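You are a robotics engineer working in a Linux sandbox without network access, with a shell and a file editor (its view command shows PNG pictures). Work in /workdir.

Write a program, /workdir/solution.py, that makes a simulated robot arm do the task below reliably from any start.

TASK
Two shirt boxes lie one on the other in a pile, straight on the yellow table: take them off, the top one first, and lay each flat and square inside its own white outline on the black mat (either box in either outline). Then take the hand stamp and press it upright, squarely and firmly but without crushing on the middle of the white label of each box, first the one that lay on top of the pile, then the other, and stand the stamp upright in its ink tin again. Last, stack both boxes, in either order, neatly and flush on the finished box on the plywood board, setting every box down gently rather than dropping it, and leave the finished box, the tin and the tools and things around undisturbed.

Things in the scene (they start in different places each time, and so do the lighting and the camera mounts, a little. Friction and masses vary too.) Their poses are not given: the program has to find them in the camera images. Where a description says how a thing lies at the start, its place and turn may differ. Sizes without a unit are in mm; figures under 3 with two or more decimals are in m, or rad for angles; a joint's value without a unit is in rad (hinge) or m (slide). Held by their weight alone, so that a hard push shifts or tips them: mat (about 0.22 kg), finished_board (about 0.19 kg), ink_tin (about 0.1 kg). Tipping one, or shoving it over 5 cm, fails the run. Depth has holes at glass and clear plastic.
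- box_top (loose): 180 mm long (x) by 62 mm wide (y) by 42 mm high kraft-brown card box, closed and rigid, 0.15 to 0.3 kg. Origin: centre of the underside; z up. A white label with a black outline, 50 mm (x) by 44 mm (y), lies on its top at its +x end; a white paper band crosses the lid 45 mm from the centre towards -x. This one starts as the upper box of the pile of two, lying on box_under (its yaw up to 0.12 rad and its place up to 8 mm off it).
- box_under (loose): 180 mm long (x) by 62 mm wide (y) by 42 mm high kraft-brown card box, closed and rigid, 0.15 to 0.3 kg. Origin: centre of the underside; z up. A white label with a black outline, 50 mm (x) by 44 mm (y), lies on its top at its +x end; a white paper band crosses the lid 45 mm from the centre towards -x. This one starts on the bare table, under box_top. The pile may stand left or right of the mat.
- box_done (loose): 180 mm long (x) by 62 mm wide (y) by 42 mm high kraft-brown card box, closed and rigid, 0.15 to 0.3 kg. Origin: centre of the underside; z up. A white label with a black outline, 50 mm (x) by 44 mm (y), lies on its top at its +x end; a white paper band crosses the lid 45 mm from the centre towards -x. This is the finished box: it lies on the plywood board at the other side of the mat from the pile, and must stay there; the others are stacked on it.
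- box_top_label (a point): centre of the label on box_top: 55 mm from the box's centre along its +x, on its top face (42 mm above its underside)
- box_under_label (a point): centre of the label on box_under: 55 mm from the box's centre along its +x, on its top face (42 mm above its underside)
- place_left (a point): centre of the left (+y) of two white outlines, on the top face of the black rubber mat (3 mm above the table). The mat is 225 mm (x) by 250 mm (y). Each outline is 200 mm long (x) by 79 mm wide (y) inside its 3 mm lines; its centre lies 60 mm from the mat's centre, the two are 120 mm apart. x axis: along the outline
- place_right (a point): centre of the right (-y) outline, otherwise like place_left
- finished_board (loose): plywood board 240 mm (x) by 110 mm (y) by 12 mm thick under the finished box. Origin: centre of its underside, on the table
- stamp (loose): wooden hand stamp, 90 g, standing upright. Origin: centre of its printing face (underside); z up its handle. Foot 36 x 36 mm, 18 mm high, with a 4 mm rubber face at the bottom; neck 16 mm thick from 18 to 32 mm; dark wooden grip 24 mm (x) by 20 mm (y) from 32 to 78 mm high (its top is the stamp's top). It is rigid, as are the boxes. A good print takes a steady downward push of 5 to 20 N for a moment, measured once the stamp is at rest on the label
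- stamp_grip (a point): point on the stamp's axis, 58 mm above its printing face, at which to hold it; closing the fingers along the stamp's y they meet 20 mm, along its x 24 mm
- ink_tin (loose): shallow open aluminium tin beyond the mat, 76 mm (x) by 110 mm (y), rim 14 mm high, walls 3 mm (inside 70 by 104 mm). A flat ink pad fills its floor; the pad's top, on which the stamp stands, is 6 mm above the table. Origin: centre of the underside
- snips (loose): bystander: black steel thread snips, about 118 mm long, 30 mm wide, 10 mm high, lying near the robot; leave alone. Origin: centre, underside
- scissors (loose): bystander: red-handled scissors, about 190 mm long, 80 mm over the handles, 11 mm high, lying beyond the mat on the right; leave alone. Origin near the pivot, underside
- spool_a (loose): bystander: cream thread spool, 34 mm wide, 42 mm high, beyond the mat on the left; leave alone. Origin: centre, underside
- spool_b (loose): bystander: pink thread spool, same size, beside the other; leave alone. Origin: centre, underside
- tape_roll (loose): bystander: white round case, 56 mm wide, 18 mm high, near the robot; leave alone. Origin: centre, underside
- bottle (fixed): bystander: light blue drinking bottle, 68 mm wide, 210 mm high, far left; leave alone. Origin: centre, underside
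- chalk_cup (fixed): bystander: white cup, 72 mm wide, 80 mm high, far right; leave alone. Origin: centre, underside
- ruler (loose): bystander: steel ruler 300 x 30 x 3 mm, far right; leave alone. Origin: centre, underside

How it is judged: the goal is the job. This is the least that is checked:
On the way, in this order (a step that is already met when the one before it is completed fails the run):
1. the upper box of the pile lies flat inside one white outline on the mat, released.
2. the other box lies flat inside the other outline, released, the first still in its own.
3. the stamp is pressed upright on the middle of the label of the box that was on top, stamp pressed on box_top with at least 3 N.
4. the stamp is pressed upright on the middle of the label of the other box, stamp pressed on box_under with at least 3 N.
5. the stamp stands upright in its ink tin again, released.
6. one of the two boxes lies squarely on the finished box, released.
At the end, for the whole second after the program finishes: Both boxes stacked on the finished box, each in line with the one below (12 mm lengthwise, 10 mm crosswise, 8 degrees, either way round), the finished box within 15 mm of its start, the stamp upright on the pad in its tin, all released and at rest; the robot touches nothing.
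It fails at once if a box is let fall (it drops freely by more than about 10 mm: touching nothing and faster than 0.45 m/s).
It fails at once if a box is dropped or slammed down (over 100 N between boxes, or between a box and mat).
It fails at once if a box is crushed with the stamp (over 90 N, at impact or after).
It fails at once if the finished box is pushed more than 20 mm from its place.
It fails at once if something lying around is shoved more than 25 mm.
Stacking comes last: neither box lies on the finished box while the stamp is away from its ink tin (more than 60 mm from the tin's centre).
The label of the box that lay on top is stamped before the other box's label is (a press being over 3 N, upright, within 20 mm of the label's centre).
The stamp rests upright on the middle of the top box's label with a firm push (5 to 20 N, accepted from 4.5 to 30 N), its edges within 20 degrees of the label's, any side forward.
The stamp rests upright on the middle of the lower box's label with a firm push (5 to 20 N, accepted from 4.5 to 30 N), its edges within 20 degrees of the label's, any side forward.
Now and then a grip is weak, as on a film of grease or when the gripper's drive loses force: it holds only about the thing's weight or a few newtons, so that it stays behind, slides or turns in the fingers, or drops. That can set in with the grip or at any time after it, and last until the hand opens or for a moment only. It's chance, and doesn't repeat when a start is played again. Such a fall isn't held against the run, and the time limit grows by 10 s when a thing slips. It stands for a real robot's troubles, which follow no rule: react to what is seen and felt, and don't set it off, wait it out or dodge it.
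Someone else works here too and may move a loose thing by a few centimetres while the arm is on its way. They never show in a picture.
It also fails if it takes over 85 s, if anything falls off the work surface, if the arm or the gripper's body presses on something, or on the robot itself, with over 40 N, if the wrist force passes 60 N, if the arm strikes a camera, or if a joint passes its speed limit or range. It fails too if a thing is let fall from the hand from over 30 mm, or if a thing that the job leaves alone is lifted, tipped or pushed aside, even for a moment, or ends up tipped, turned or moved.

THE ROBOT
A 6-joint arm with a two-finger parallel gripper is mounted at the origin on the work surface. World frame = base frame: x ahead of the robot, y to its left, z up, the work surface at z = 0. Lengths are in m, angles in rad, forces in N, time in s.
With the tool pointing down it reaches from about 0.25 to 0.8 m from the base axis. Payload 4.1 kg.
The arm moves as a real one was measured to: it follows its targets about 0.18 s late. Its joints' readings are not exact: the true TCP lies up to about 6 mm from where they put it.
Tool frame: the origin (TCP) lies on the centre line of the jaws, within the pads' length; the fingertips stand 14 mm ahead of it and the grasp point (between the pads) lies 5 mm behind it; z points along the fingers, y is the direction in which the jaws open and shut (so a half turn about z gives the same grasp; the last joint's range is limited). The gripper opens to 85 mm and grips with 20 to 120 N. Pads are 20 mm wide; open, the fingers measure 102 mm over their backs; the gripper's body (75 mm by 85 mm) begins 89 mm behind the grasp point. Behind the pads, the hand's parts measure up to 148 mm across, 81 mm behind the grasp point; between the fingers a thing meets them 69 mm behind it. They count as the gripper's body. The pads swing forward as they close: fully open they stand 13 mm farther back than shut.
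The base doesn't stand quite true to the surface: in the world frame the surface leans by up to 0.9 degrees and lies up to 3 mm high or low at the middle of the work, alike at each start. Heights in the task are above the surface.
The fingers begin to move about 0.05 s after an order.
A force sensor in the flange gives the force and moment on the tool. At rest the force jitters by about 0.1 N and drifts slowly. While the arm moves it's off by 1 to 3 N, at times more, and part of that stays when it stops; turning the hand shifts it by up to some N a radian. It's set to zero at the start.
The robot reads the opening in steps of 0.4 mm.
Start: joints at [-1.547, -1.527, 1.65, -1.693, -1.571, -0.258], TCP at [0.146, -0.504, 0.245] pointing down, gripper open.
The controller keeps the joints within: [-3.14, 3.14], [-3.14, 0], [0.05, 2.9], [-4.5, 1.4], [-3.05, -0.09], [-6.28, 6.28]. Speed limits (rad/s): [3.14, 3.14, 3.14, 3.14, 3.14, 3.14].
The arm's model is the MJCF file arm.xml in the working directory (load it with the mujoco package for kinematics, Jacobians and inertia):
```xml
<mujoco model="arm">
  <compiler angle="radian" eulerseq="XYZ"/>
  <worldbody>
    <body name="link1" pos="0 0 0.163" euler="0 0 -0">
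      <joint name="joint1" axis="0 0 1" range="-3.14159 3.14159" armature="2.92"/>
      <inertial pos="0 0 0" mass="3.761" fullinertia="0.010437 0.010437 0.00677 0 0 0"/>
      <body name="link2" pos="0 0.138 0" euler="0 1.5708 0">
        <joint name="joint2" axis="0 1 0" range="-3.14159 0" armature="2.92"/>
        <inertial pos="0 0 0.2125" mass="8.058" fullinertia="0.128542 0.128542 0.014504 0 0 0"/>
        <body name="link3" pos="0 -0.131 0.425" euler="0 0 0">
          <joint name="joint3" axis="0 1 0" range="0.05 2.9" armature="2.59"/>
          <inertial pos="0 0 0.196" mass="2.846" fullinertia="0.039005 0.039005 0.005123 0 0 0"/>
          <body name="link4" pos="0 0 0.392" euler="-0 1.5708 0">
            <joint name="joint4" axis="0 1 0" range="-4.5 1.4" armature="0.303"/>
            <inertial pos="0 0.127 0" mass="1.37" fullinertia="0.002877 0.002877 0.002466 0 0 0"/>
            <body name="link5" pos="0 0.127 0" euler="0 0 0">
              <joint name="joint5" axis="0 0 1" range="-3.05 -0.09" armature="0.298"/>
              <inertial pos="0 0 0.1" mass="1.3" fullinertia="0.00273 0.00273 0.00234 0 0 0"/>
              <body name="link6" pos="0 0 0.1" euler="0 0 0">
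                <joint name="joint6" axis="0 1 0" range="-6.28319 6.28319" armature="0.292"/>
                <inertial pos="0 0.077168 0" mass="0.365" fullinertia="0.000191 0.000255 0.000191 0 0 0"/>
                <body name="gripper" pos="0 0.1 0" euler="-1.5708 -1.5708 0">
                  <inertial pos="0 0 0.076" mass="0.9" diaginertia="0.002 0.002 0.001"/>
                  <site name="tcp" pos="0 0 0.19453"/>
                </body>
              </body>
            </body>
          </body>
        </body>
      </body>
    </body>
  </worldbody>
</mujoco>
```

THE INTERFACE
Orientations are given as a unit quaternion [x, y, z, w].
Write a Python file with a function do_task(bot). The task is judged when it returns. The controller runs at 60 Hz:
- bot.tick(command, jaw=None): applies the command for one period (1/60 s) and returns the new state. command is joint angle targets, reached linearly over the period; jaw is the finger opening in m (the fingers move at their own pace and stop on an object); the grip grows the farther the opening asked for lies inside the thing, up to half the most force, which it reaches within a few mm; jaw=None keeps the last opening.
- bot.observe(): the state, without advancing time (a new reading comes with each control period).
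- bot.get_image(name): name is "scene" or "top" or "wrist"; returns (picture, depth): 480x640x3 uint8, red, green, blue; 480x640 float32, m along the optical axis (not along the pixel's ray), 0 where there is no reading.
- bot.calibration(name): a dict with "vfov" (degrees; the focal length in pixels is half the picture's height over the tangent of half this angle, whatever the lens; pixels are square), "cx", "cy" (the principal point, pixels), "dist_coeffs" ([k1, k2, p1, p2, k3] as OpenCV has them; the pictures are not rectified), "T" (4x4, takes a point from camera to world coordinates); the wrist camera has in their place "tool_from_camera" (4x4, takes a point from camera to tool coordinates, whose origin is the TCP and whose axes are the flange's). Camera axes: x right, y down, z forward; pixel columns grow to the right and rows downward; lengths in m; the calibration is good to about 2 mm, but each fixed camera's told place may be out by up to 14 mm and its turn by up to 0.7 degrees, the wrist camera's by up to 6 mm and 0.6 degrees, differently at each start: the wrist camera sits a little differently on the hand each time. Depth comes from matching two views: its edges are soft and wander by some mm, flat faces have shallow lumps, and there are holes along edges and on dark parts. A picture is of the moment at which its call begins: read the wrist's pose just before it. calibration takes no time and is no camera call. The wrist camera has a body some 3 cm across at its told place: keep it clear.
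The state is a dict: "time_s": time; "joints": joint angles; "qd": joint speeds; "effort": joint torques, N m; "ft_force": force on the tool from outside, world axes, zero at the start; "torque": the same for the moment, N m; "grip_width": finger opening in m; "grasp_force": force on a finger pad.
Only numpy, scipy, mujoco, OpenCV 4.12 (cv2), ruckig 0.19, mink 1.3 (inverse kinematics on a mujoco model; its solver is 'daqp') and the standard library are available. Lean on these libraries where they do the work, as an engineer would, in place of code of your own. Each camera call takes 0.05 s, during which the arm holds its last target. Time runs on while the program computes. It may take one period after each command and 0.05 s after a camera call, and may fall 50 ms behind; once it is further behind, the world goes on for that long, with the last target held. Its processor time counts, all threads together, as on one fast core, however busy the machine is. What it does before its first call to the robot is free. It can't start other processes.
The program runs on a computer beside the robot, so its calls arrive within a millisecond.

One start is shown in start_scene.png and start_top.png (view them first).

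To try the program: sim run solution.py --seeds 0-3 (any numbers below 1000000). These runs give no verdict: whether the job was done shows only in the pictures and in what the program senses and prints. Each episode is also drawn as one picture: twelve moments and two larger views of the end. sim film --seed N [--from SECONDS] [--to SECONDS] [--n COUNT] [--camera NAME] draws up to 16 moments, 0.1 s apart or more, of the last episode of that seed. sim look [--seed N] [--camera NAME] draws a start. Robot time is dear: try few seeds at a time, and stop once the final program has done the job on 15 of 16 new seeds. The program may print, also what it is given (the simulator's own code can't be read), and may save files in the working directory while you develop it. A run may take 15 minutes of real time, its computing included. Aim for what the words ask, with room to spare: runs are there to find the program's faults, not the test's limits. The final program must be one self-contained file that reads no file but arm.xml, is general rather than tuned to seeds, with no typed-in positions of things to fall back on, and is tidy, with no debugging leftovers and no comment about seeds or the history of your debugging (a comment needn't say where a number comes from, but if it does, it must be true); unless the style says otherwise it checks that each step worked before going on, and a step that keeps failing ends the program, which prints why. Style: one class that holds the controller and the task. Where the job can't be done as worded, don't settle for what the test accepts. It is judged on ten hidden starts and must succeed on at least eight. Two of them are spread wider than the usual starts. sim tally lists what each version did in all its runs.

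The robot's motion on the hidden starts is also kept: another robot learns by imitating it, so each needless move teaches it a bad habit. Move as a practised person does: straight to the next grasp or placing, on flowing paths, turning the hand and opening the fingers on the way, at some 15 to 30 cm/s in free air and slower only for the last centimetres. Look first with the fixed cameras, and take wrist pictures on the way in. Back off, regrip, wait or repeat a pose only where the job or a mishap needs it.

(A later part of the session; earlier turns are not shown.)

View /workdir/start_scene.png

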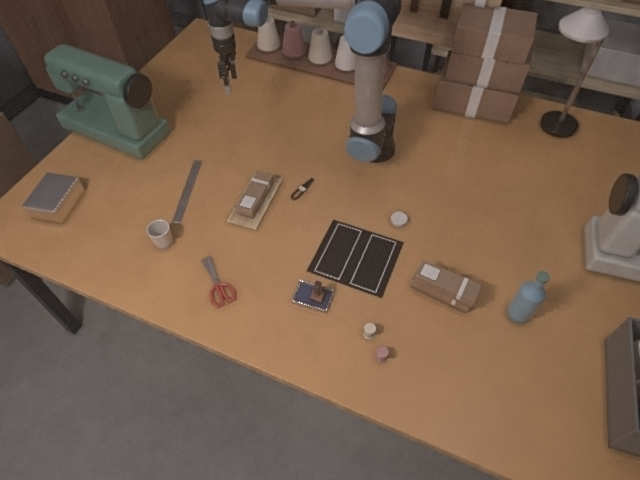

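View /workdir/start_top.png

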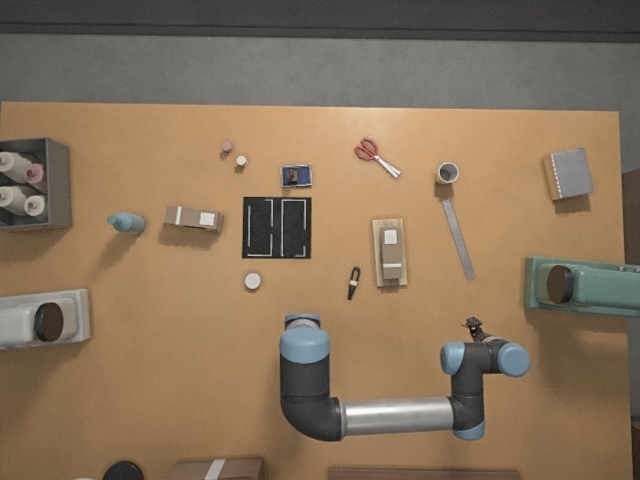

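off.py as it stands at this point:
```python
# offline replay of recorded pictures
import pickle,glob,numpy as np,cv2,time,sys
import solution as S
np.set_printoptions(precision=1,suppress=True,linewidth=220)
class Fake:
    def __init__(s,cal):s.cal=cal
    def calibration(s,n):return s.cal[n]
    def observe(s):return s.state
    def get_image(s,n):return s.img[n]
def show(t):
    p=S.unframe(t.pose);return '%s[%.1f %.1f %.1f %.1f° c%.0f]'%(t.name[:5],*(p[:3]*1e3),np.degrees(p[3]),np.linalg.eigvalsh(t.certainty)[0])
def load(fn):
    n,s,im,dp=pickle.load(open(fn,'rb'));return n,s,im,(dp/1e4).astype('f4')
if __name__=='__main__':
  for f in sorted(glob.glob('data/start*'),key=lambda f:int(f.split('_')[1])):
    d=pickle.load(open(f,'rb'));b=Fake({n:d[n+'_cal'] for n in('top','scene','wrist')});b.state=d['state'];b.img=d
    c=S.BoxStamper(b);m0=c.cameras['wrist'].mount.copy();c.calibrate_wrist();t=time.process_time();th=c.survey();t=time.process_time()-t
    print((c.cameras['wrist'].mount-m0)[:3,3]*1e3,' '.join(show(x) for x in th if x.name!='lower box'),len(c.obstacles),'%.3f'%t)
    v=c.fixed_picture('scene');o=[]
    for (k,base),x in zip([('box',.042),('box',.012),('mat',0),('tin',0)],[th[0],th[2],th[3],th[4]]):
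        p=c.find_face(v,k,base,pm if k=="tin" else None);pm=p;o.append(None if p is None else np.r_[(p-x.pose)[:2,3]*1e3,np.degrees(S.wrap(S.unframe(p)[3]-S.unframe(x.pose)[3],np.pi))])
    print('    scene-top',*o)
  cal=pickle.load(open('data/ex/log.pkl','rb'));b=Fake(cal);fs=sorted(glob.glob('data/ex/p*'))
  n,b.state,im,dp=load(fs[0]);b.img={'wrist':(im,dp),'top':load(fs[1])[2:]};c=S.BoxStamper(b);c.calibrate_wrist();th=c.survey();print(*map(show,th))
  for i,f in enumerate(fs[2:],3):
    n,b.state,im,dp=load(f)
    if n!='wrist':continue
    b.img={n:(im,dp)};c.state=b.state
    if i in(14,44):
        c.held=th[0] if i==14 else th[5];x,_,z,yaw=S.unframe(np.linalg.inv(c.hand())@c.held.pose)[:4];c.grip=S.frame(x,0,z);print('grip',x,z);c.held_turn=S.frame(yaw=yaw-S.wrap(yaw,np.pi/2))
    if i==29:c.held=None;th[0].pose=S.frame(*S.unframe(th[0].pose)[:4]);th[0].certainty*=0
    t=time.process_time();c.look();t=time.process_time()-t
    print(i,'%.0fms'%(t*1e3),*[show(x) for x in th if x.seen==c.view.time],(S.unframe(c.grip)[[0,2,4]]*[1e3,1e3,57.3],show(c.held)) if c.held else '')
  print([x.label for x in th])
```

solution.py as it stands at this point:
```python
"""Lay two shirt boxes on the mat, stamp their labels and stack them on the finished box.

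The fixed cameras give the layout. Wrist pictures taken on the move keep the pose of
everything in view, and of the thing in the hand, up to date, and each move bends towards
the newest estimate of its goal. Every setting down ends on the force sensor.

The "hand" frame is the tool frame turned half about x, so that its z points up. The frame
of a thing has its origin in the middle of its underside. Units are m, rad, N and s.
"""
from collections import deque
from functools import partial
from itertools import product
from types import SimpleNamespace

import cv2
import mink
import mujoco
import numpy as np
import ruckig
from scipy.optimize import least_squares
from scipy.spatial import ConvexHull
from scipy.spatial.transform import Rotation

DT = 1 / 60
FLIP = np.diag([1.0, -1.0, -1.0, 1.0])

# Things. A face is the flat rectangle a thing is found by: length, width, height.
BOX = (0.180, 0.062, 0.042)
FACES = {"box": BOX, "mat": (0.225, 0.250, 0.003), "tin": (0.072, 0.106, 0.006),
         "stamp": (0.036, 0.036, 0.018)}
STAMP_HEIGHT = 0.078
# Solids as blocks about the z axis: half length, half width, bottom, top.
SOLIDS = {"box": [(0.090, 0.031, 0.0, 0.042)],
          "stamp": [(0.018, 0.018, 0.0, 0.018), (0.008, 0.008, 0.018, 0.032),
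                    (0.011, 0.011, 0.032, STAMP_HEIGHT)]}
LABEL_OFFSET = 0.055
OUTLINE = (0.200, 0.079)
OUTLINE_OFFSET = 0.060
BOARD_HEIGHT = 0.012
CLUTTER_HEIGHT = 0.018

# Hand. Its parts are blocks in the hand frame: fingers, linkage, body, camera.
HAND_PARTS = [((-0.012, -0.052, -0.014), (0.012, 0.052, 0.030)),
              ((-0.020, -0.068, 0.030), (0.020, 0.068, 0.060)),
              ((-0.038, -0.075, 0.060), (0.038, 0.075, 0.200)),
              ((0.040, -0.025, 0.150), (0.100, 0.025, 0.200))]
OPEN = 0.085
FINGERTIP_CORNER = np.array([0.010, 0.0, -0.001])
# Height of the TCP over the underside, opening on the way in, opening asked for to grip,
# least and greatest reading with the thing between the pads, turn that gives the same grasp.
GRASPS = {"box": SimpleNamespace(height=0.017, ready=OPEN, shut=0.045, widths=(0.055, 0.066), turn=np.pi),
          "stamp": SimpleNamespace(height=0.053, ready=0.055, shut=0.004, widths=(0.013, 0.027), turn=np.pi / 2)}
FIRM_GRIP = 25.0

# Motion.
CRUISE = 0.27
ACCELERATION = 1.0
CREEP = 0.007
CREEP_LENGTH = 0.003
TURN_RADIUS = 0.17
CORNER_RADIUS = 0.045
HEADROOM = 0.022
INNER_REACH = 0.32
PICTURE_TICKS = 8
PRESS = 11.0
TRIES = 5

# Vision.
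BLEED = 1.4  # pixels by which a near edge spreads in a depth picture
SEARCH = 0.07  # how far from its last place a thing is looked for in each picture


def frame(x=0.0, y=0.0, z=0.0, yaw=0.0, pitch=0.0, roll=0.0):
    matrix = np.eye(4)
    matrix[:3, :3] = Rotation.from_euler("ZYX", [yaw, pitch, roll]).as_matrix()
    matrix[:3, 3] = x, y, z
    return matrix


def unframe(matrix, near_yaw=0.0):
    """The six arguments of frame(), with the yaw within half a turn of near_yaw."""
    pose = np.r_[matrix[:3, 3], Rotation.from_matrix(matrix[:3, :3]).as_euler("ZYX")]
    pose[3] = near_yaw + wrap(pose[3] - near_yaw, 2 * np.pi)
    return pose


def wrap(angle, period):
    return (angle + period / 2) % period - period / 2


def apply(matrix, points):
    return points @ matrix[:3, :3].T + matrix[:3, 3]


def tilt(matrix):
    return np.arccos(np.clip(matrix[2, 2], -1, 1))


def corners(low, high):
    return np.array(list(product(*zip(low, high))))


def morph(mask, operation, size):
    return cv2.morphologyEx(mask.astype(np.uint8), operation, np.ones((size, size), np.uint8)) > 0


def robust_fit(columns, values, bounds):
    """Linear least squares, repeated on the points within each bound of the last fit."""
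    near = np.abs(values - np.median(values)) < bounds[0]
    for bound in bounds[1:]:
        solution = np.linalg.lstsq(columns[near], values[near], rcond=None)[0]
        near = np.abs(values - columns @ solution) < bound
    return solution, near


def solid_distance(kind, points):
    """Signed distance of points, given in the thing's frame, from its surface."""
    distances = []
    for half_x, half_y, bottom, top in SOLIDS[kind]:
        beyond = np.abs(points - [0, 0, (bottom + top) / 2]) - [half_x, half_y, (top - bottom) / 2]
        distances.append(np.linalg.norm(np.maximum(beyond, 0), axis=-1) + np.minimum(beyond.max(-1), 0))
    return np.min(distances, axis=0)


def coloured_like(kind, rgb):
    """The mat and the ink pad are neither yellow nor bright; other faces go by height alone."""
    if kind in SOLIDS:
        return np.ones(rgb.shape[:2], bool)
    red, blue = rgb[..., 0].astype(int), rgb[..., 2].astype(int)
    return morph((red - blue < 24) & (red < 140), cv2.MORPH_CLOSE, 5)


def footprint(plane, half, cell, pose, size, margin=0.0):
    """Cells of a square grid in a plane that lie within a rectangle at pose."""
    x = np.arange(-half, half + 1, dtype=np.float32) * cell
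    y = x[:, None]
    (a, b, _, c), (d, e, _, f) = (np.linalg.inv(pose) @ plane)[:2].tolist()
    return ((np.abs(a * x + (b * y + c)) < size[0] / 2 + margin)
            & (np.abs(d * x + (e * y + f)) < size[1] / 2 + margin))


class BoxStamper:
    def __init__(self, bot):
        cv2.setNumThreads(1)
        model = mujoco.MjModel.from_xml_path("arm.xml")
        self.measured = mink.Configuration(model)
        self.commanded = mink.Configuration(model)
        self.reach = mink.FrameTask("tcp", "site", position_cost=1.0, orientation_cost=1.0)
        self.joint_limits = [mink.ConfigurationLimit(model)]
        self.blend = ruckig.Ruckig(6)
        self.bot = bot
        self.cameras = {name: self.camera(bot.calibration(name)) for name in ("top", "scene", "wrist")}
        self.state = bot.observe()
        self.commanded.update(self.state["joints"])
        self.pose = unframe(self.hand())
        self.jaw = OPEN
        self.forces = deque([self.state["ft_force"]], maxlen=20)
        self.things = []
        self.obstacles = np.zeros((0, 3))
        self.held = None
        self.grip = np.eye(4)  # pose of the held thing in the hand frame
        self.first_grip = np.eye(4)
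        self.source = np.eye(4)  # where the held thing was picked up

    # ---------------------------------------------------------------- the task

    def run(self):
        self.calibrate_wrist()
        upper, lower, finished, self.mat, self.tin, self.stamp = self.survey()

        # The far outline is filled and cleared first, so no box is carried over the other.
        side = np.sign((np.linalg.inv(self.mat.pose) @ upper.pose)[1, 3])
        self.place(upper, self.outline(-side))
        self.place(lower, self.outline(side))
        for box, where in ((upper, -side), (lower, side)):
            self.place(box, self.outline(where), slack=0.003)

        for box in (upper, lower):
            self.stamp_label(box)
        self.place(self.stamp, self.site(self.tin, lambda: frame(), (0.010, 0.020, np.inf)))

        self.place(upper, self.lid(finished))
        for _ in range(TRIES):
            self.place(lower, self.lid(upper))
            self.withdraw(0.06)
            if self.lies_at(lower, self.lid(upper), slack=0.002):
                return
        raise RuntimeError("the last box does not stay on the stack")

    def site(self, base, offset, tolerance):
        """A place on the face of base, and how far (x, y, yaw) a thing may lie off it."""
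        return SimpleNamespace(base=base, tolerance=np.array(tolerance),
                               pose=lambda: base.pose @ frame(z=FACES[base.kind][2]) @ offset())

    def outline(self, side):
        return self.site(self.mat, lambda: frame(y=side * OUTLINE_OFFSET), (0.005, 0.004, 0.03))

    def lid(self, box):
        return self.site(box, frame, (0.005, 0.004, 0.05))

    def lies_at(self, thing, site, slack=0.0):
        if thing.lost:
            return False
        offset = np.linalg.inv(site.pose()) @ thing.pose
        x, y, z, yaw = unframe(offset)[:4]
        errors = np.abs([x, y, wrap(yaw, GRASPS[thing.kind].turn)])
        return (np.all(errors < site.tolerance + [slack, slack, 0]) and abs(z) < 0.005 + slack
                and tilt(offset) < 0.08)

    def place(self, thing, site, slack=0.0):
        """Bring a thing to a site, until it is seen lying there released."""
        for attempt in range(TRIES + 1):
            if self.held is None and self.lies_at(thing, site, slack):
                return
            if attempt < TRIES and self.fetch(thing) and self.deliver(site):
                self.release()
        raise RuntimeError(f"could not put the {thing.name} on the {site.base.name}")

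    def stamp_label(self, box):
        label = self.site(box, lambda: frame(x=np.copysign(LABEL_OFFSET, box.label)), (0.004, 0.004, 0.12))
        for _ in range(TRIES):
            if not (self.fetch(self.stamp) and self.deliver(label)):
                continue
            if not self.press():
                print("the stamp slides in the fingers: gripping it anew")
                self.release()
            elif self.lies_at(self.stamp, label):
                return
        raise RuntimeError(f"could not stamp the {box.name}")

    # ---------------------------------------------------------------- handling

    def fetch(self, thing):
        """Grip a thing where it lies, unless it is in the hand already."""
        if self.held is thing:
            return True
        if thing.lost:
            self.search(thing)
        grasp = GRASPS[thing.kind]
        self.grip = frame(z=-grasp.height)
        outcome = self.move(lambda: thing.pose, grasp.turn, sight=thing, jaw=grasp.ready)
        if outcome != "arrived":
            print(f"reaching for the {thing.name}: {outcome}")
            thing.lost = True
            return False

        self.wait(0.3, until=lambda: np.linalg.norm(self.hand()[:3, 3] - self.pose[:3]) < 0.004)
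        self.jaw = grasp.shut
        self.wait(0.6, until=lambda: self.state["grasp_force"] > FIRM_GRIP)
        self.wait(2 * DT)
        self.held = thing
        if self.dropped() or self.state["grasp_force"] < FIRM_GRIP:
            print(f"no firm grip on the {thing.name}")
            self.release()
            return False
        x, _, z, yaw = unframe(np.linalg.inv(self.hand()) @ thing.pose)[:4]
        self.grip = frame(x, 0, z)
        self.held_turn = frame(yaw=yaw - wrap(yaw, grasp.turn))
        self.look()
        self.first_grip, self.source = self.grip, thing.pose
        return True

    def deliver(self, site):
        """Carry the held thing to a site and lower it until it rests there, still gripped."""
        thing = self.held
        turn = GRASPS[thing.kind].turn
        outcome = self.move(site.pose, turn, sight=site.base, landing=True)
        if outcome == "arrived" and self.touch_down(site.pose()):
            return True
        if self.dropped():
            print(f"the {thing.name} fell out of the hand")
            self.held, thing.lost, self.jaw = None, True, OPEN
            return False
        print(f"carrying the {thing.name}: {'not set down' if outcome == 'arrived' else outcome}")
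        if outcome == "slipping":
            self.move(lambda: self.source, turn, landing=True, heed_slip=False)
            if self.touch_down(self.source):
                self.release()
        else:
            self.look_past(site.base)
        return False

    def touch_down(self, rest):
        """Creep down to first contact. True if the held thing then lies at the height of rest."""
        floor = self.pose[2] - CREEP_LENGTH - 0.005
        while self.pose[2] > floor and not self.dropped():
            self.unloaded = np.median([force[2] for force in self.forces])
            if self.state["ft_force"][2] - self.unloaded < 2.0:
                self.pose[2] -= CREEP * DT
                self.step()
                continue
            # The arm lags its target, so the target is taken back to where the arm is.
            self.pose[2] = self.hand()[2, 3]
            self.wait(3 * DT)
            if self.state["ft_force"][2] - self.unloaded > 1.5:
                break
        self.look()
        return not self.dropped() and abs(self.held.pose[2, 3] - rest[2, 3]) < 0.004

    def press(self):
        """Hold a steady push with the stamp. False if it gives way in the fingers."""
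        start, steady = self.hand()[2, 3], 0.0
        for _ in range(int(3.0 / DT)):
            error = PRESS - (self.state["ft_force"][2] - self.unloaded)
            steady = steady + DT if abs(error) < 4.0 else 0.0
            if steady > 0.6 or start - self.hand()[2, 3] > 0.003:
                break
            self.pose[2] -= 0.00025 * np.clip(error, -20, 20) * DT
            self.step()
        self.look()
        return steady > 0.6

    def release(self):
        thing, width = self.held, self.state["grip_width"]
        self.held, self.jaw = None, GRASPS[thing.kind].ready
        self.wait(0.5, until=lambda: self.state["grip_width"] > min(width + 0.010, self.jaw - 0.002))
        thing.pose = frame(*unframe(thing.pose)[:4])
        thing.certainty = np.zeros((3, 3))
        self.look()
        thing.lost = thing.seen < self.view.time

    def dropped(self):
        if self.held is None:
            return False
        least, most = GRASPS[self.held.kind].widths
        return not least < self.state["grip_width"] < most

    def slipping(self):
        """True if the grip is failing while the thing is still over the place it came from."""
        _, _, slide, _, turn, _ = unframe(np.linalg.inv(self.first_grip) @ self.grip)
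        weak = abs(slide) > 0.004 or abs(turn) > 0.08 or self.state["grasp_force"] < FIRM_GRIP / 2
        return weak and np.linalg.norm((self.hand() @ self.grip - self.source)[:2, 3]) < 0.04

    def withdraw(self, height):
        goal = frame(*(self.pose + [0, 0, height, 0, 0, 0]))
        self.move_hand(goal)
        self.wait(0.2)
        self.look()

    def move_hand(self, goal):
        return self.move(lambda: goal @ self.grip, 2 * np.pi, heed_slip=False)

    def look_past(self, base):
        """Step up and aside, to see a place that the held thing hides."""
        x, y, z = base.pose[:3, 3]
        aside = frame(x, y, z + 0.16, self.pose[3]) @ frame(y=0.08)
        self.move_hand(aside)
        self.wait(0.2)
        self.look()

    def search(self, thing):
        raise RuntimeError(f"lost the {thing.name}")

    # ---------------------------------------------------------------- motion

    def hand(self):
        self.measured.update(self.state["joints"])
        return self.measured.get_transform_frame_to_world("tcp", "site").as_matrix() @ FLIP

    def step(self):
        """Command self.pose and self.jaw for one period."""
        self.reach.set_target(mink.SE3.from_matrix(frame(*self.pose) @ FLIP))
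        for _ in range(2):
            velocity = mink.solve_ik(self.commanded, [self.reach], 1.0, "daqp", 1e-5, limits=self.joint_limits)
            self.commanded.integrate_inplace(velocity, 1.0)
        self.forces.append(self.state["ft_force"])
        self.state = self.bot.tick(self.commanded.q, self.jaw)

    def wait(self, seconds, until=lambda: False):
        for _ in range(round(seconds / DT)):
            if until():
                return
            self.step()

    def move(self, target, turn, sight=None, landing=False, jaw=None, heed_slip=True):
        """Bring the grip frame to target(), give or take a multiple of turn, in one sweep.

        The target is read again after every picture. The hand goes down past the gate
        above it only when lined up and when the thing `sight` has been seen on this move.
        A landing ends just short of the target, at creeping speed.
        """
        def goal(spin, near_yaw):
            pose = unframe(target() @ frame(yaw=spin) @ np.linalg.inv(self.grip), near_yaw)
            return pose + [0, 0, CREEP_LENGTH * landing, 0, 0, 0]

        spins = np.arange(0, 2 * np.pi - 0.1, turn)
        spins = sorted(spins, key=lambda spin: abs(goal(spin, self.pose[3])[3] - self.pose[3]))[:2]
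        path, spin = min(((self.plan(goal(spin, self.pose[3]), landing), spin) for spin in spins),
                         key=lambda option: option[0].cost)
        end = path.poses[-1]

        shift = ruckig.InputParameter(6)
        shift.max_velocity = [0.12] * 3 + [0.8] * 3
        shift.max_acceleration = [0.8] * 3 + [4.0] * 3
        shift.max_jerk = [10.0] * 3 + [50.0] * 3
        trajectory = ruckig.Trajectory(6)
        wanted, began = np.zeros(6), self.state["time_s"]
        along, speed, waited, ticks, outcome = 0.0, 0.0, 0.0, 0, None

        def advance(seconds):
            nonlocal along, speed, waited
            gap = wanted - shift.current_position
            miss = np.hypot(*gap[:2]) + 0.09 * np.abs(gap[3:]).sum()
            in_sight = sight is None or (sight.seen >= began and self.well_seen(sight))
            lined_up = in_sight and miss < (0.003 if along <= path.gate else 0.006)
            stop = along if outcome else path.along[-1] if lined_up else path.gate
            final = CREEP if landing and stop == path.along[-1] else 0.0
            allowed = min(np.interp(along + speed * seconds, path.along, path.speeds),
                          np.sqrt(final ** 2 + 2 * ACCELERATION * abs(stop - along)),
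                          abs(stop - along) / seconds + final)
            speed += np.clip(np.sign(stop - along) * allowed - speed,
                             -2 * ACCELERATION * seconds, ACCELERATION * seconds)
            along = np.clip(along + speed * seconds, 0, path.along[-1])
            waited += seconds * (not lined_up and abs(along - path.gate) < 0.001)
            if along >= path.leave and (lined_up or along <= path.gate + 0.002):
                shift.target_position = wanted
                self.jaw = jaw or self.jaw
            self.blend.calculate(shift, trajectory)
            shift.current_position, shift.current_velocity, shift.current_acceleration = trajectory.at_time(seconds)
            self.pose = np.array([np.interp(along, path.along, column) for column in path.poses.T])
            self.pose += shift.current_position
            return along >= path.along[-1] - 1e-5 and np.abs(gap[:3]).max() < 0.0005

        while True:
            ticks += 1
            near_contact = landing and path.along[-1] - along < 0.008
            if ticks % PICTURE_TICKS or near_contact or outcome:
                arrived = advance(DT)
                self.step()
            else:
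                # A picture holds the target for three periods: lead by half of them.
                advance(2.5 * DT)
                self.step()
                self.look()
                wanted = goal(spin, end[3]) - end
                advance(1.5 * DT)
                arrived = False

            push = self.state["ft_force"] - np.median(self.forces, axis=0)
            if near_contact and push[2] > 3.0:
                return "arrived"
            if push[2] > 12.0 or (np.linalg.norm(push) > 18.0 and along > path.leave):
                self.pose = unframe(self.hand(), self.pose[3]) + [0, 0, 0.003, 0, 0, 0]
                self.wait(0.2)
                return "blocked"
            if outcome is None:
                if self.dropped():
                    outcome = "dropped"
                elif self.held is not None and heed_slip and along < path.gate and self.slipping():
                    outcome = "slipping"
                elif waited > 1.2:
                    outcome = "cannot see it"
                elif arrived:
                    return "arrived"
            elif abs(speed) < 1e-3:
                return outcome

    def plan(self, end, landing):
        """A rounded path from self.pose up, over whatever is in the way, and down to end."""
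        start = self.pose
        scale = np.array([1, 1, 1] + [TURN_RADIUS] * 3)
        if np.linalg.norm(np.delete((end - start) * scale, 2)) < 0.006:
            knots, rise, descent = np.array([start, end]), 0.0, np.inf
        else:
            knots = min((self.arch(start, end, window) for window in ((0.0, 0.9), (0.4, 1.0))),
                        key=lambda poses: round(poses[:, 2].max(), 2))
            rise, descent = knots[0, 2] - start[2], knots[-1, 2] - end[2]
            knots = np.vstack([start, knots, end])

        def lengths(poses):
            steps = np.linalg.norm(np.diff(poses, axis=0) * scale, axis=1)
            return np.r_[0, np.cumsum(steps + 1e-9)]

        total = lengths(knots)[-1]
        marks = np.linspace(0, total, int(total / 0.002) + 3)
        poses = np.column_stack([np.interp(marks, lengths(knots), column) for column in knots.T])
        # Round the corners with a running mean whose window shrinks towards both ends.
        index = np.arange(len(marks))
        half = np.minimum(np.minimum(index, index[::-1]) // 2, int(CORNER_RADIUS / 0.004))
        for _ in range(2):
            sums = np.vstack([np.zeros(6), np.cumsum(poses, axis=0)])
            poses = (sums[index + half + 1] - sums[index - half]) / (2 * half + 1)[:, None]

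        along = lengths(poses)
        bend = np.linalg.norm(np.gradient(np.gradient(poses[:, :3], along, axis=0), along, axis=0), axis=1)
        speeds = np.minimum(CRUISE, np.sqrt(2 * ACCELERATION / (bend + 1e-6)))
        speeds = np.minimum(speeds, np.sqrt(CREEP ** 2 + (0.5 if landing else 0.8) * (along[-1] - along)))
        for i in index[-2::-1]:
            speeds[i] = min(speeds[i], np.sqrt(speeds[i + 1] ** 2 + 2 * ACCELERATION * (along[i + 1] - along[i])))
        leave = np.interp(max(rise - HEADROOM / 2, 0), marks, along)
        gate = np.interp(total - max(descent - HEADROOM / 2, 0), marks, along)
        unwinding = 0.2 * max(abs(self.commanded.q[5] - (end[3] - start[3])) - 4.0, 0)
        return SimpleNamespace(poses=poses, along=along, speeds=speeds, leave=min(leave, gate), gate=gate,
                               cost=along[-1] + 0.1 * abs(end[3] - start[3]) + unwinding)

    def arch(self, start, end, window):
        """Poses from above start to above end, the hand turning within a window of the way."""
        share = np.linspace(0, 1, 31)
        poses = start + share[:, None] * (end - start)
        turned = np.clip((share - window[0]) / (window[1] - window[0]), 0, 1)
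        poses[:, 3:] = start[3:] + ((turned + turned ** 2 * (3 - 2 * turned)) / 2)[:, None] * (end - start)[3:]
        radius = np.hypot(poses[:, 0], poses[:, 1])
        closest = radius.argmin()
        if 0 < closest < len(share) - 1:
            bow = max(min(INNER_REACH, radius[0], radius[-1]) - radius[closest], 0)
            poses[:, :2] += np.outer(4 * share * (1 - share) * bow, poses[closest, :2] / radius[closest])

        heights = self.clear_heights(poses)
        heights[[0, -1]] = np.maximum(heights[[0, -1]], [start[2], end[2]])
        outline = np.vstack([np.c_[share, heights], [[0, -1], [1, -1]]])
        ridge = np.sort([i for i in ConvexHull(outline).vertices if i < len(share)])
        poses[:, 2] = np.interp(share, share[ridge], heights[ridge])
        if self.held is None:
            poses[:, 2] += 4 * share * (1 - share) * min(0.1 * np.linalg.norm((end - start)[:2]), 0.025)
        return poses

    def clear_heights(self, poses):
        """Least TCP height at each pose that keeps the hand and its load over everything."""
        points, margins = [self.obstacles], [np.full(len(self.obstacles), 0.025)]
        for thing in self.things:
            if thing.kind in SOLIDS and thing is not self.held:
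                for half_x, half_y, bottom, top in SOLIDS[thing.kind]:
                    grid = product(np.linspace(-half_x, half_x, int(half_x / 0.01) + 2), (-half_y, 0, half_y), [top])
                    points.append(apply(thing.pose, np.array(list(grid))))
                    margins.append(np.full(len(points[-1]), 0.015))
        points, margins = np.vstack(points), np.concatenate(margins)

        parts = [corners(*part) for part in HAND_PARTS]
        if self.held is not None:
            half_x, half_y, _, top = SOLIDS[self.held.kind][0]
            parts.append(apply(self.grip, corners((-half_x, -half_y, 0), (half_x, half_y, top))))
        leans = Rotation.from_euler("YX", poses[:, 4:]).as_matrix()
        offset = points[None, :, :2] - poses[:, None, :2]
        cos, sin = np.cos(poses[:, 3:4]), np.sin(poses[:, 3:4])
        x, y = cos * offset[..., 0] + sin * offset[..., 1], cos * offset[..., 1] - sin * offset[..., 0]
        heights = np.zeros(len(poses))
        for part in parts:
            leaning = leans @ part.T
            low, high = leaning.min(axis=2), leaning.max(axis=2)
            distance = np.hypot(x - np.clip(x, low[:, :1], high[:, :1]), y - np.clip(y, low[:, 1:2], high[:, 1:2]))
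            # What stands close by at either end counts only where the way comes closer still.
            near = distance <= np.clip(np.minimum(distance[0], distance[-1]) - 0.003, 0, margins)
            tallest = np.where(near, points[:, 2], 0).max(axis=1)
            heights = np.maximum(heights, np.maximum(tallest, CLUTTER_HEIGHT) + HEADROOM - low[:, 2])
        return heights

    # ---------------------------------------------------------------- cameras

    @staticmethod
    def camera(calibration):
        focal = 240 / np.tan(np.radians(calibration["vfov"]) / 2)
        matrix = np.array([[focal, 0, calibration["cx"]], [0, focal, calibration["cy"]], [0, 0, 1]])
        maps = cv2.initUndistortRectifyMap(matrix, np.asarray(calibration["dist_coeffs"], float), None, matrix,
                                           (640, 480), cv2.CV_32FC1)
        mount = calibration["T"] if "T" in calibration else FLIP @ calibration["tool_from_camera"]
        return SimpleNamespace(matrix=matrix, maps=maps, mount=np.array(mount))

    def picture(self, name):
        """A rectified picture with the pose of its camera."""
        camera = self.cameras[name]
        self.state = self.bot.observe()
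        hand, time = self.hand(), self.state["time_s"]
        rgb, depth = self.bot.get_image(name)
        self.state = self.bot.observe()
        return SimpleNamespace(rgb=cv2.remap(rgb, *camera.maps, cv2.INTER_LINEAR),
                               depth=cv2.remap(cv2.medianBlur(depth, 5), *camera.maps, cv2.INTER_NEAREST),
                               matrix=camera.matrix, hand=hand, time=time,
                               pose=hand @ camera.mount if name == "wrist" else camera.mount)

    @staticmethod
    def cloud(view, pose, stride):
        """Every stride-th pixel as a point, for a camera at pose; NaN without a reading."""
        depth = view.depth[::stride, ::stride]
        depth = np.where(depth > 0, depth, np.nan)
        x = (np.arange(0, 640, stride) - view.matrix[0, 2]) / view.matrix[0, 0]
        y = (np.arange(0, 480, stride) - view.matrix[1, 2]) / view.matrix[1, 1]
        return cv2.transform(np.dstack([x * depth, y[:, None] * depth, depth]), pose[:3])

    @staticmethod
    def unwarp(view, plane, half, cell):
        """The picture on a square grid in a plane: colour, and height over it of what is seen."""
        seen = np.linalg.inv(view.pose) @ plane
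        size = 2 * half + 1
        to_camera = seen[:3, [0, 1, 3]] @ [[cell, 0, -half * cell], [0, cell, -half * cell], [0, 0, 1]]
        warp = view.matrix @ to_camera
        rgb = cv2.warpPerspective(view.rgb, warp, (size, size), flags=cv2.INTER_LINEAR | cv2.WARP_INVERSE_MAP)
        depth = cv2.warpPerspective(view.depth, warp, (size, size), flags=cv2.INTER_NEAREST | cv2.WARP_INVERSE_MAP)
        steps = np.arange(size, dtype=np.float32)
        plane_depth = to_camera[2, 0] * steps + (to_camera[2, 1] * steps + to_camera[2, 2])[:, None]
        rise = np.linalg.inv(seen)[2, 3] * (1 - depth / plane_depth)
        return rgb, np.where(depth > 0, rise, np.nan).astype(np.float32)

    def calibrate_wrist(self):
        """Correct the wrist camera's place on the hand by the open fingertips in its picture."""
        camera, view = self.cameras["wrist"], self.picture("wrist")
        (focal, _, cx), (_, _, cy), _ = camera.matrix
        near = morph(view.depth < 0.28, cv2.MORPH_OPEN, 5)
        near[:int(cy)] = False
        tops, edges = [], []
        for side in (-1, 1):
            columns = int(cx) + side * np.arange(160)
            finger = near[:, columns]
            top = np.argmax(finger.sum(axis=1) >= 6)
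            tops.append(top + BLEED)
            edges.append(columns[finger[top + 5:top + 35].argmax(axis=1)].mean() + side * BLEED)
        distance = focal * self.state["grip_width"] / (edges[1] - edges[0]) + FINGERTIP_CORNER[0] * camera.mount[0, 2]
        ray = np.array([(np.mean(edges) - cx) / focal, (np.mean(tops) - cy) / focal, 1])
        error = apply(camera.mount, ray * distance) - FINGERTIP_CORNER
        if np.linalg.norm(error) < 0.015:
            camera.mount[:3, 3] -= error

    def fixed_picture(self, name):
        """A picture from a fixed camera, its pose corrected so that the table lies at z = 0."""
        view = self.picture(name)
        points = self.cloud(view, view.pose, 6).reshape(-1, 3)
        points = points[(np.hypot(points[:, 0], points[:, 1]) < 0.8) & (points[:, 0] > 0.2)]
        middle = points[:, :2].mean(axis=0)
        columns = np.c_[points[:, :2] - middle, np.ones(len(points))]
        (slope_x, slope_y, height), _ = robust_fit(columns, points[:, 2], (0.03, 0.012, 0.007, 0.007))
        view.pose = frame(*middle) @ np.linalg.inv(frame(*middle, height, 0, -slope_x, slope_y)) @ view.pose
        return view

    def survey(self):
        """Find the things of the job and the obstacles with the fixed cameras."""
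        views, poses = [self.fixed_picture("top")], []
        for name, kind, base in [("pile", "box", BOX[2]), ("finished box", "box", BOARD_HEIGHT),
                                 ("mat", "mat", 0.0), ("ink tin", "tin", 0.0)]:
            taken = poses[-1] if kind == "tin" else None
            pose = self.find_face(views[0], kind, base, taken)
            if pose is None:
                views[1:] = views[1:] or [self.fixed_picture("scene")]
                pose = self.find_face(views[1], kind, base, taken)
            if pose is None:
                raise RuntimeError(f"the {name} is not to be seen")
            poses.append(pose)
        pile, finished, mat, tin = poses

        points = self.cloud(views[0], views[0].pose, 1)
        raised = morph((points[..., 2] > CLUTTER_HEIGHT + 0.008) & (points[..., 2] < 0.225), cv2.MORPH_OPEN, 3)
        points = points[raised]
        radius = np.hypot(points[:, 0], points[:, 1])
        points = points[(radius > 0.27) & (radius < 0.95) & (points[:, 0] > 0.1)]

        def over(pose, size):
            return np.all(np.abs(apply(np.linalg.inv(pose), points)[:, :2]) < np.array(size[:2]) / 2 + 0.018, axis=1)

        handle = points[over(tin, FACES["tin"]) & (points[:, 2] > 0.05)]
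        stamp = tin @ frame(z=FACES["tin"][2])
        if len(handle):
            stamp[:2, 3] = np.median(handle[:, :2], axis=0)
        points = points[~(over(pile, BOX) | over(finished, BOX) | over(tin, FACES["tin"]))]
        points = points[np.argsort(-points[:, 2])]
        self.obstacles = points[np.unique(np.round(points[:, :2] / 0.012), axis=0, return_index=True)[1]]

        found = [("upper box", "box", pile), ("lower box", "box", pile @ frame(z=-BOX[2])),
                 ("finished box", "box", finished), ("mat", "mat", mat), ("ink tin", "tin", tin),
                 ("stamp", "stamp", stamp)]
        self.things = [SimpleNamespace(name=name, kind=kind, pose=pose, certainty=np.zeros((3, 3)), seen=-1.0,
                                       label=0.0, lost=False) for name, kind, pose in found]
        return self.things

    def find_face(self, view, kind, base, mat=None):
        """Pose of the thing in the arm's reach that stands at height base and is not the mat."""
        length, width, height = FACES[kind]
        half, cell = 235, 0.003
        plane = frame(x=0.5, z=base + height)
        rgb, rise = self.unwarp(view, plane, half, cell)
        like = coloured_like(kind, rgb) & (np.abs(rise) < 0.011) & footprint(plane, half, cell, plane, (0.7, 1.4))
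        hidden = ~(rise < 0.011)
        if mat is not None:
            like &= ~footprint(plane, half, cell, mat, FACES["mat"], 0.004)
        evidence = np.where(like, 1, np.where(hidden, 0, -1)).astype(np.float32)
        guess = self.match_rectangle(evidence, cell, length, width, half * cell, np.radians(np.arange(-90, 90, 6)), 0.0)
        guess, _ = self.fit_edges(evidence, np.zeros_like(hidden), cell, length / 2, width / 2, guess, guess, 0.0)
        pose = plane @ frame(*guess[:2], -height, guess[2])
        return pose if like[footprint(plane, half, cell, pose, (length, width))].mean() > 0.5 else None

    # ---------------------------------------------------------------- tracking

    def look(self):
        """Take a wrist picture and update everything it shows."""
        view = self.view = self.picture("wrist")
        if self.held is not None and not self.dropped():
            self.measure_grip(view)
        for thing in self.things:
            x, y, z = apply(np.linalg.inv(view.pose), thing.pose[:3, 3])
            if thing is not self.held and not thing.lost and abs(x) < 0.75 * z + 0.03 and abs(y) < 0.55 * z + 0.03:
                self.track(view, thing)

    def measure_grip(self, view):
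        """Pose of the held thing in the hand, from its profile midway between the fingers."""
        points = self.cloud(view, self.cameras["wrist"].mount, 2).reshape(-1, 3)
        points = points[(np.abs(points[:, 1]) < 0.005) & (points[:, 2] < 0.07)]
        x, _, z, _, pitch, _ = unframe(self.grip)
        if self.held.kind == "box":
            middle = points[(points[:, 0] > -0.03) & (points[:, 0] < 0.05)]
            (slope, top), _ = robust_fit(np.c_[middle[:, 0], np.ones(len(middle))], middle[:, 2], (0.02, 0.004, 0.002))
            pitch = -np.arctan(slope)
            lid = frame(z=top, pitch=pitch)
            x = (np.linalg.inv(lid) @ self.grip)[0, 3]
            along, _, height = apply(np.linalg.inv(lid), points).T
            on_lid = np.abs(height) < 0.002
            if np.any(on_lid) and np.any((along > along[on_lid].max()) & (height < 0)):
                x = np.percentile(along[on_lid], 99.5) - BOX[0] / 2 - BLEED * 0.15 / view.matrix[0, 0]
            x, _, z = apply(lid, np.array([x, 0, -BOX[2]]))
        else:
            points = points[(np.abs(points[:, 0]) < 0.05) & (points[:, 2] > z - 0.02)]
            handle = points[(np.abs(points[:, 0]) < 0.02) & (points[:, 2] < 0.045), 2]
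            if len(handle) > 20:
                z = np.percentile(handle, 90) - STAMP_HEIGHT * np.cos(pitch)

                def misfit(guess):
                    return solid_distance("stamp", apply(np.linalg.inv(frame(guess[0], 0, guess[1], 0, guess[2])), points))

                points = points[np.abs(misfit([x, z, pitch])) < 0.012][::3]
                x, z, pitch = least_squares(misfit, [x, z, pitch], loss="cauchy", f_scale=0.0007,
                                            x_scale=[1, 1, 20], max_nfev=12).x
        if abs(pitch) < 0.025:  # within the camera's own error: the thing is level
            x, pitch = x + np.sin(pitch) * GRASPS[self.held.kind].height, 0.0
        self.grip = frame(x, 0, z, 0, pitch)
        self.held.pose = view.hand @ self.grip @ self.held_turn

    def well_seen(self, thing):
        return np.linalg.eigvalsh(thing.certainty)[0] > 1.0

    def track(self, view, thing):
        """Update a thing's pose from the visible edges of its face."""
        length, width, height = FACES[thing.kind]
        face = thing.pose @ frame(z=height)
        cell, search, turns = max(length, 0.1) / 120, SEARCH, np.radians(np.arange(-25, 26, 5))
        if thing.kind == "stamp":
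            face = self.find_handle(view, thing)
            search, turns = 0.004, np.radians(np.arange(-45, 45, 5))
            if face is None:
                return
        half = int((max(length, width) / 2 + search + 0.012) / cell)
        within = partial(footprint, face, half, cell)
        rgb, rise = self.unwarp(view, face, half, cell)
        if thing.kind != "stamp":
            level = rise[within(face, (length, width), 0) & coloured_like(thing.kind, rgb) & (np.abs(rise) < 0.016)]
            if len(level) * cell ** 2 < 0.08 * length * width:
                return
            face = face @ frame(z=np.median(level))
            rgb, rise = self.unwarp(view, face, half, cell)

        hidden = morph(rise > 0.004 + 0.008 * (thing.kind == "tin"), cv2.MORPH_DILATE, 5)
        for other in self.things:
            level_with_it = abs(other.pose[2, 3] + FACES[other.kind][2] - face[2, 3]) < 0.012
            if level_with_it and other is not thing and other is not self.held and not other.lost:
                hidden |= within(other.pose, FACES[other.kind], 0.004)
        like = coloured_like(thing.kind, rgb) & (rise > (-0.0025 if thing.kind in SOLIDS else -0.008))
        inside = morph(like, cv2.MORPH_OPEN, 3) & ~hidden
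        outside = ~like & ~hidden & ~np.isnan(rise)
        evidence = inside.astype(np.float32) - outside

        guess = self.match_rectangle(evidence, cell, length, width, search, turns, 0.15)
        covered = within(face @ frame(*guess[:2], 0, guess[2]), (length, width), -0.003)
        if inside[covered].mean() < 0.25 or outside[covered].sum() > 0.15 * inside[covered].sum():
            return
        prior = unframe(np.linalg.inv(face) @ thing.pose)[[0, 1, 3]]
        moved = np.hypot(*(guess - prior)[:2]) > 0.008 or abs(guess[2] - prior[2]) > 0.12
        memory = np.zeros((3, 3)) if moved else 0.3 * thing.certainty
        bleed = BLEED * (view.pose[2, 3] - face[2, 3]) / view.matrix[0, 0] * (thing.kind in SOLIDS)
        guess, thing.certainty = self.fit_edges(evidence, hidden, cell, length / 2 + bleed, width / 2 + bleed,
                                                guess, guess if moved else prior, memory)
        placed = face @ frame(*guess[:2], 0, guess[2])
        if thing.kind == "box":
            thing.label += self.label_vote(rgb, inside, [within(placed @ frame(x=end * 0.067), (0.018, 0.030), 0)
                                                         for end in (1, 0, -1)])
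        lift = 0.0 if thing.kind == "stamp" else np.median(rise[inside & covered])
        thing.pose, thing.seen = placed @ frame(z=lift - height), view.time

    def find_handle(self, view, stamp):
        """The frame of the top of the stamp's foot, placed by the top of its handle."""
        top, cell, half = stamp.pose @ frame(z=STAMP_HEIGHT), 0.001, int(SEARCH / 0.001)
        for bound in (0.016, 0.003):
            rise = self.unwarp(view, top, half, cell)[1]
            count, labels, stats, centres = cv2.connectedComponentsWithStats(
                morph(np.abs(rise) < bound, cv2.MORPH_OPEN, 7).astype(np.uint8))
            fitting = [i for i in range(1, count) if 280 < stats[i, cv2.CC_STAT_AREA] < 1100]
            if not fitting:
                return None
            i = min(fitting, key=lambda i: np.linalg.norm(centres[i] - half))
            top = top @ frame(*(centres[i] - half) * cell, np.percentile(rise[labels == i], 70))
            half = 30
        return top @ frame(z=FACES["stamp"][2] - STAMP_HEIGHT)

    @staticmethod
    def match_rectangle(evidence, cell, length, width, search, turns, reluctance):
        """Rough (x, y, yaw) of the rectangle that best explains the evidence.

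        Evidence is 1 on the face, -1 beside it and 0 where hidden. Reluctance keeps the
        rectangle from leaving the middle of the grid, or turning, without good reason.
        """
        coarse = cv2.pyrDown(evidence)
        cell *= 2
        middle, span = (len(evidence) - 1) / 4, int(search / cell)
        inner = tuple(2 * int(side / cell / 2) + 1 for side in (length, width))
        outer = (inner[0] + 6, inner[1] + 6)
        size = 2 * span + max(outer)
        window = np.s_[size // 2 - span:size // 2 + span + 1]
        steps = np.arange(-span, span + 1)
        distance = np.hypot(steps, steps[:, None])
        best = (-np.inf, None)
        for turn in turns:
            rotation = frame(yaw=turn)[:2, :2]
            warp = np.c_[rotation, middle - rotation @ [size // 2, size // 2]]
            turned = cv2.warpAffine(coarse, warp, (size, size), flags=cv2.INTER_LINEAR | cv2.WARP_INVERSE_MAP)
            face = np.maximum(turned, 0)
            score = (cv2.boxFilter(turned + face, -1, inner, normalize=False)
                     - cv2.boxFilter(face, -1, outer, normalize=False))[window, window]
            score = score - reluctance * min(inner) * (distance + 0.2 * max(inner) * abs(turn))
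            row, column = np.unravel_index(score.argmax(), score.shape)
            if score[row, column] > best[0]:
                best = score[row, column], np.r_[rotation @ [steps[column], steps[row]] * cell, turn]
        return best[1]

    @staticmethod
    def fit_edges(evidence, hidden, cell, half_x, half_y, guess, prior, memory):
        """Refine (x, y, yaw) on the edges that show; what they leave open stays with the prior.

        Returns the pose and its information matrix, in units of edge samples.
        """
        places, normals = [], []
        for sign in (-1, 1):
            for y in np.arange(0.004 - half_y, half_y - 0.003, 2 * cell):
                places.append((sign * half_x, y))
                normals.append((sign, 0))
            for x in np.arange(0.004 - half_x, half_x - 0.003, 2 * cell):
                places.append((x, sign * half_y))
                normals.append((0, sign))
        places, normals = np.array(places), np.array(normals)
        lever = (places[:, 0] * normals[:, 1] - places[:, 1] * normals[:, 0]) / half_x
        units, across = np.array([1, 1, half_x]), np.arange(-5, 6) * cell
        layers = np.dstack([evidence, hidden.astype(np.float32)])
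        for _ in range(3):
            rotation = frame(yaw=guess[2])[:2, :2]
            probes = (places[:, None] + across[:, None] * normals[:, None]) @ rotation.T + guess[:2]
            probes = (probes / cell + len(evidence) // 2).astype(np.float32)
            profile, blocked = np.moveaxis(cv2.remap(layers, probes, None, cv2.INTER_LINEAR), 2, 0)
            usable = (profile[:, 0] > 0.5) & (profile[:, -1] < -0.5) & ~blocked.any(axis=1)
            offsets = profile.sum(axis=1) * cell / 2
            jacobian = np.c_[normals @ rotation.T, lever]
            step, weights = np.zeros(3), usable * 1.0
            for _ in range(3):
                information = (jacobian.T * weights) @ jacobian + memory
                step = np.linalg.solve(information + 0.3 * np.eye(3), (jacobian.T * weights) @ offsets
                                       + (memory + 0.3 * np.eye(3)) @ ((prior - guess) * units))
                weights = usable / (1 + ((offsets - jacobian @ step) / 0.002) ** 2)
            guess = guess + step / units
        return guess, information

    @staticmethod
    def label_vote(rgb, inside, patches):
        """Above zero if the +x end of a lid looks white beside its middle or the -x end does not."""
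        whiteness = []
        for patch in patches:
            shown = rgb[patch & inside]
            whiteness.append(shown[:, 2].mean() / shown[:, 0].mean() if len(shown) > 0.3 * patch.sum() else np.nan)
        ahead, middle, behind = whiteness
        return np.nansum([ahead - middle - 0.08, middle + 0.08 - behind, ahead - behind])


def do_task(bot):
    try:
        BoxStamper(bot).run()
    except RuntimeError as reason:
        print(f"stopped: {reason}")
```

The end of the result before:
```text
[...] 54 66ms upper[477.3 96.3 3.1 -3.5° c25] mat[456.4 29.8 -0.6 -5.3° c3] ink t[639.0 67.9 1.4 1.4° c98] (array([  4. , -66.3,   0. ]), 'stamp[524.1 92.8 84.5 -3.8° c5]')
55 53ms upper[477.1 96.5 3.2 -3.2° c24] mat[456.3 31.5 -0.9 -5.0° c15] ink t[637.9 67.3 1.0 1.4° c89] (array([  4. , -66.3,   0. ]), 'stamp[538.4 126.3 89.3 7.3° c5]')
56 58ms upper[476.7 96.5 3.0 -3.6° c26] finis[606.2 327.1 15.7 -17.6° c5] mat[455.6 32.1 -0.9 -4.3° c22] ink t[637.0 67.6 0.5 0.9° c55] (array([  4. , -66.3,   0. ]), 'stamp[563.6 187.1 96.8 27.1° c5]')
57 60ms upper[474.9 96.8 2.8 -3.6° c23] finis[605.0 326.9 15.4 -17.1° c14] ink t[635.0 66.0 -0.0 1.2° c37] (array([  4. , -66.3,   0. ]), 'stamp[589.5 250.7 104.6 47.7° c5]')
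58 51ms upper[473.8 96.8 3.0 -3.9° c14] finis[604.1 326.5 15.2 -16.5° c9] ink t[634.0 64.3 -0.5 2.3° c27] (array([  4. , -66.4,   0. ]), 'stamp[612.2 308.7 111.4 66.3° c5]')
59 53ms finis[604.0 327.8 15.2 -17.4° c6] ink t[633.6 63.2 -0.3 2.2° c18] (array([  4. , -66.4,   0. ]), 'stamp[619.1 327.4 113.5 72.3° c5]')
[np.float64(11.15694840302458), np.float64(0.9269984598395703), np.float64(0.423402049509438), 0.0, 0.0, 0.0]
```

```bash
cd /workdir; cat > ed.py <<'E'
s=open('solution.py').read()
def rep(a,b,n=1):
    global s
    assert s.count(a)==n,(s.count(a),a);s=s.replace(a,b)
def between(a,b,new):
    global s
    i=s.index(a);j=s.index(b,i);s=s[:i]+new+s[j:]
def save():open('solution.py','w').write(s)
E
python - <<'E'
from ed import *
between('    def look(self):','    def measure_grip','''    def look(self, *wanted):
        """Take a wrist picture; update the grip, the wanted things and one other thing in view."""
        view = self.picture("wrist")
        if self.held is not None and not self.dropped():
            self.measure_grip(view)

        def in_view(thing):
            x, y, z = apply(np.linalg.inv(view.pose), thing.pose[:3, 3])
            return thing is not self.held and not thing.lost and abs(x) < 0.75 * z + 0.03 and abs(y) < 0.55 * z + 0.03

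        names = [thing.name for thing in wanted if thing is not None]
        shown = sorted(filter(in_view, self.things), key=lambda thing: (thing.name not in names, thing.tried))
        for thing in shown[:max(len(names), 2)]:
            thing.tried = view.time
            self.track(view, thing)
        return view

''')
rep('seen=-1.0,\n                                       label=0.0','seen=-1.0,\n                                       tried=-1.0, label=0.0')
rep('''        self.look()
        thing.lost = thing.seen < self.view.time''','''        time = self.look(thing).time
        thing.lost = thing.seen < time''')
rep('''                self.look()
                wanted =''','''                self.look(sight)
                wanted =''')
rep('''    def withdraw(self, height):
        goal = frame(*(self.pose + [0, 0, height, 0, 0, 0]))
        self.move_hand(goal)
        self.wait(0.2)
        self.look()
''','''    def withdraw(self, thing):
        """Lift the open hand clear of a thing and look back at it."""
        self.move_hand(frame(*(self.pose + [0, 0, 0.08, 0, 0, 0])))
        self.wait(0.2)
        self.look(thing)
''')
rep('self.withdraw(0.06)','self.withdraw(lower)')
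rep('''        self.wait(0.2)
        self.look()

    def search''','''        self.wait(0.2)
        self.look(base)

    def search''')
rep('''    matrix = np.eye(4)
    matrix[:3, :3] = Rotation.from_euler("ZYX", [yaw, pitch, roll]).as_matrix()
''','''    matrix = np.eye(4)
    matrix[:3, :3] = mink.SO3.from_rpy_radians(roll, pitch, yaw).as_matrix()
''')
rep("points = self.cloud(view, self.cameras[\"wrist\"].mount, 2).reshape(-1, 3)","points = self.cloud(view, self.cameras[\"wrist\"].mount, 2)[:, 130:190].reshape(-1, 3)")
rep("CREEP_LENGTH = 0.003","CREEP_LENGTH = 0.0035")
save()
E
python - <<'E'
import solution as S,numpy as np,timeit
from scipy.spatial.transform import Rotation as R
print(abs(S.frame(0,0,0,.3,.2,.5)[:3,:3]-R.from_euler('ZYX',[.3,.2,.5]).as_matrix()).max(),timeit.timeit(lambda:S.frame(yaw=.3),number=1000),timeit.timeit(lambda:R.from_euler('ZYX',[.3,.2,.5]).as_matrix(),number=1000))
E
sed -i 's/t=time.process_time();c.look();/t=time.process_time();c.view=c.look();/; s/^  for f in sorted(glob.glob(.data\/start\*.),key=lambda f:int(f.split(._.)\[1\])):/  for f in []:/' off.py; python -m cProfile -s tottime off.py > o.txt; grep -A22 tottime o.txt | cut -c1-130; python off.py | awk '{printf "%s ",$2}'
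```

```text
1.1102230246251565e-16 0.03698829699987982 0.018766357000004064
   ncalls  tottime  percall  cumtime  percall filename:lineno(function)
      370    0.281    0.001    0.281    0.001 {warpPerspective}
      330    0.253    0.001    0.253    0.001 {remap}
      991    0.133    0.000    0.133    0.000 {warpAffine}
     1982    0.104    0.000    0.104    0.000 {boxFilter}
       80    0.095    0.001    0.454    0.006 solution.py:795(match_rectangle)
       57    0.092    0.002    0.092    0.002 {medianBlur}
   100/97    0.090    0.001    0.095    0.001 {built-in method _imp.create_dynamic}
      185    0.090    0.000    0.396    0.002 solution.py:579(unwarp)
      566    0.086    0.000    0.086    0.000 {built-in method marshal.loads}
   100/78    0.083    0.001    0.202    0.003 {built-in method _imp.exec_dynamic}
       72    0.066    0.001    0.157    0.002 solution.py:825(fit_edges)
      337    0.058    0.000    0.074    0.000 solution.py:133(footprint)
       60    0.057    0.001    0.057    0.001 {built-in method _pickle.load}
      100    0.049    0.000    1.123    0.011 solution.py:733(track)
     4182    0.047    0.000    0.047    0.000 {method 'astype' of 'numpy.ndarray' objects}
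     1960    0.040    0.000    0.052    0.000 _index_tricks_impl.py:344(__getitem__)
     5402    0.036    0.000    0.036    0.000 {method 'reduce' of 'numpy.ufunc' objects}
      233    0.035    0.000    0.085    0.000 solution.py:80(unframe)
       59    0.034    0.001    0.116    0.002 off.py:12(load)
      103    0.030    0.000    0.031    0.000 _shape_base_impl.py:676(dstack)
     1456    0.028    0.000    0.052    0.000 _linalg.py:557(inv)
       31    0.025    0.001    0.063    0.002 solution.py:570(cloud)
-410.4 12ms 29ms 28ms 29ms 27ms 21ms 22ms 26ms 21ms 25ms 22ms 0.006408613874935798 14ms 11ms 11ms 14ms 21ms 23ms 36ms 27ms 28ms 41ms 29ms 28ms 33ms 30ms 31ms 36ms 43ms 37ms 30ms 57ms 33ms 33ms 47ms 35ms 48ms 33ms 49ms 31ms 45ms 26ms 0.004080484428499843 57ms 49ms 60ms 36ms 55ms 34ms 58ms 52ms 45ms 52ms 57ms 46ms 59ms 44ms np.float64(0.9269984598395703),
```

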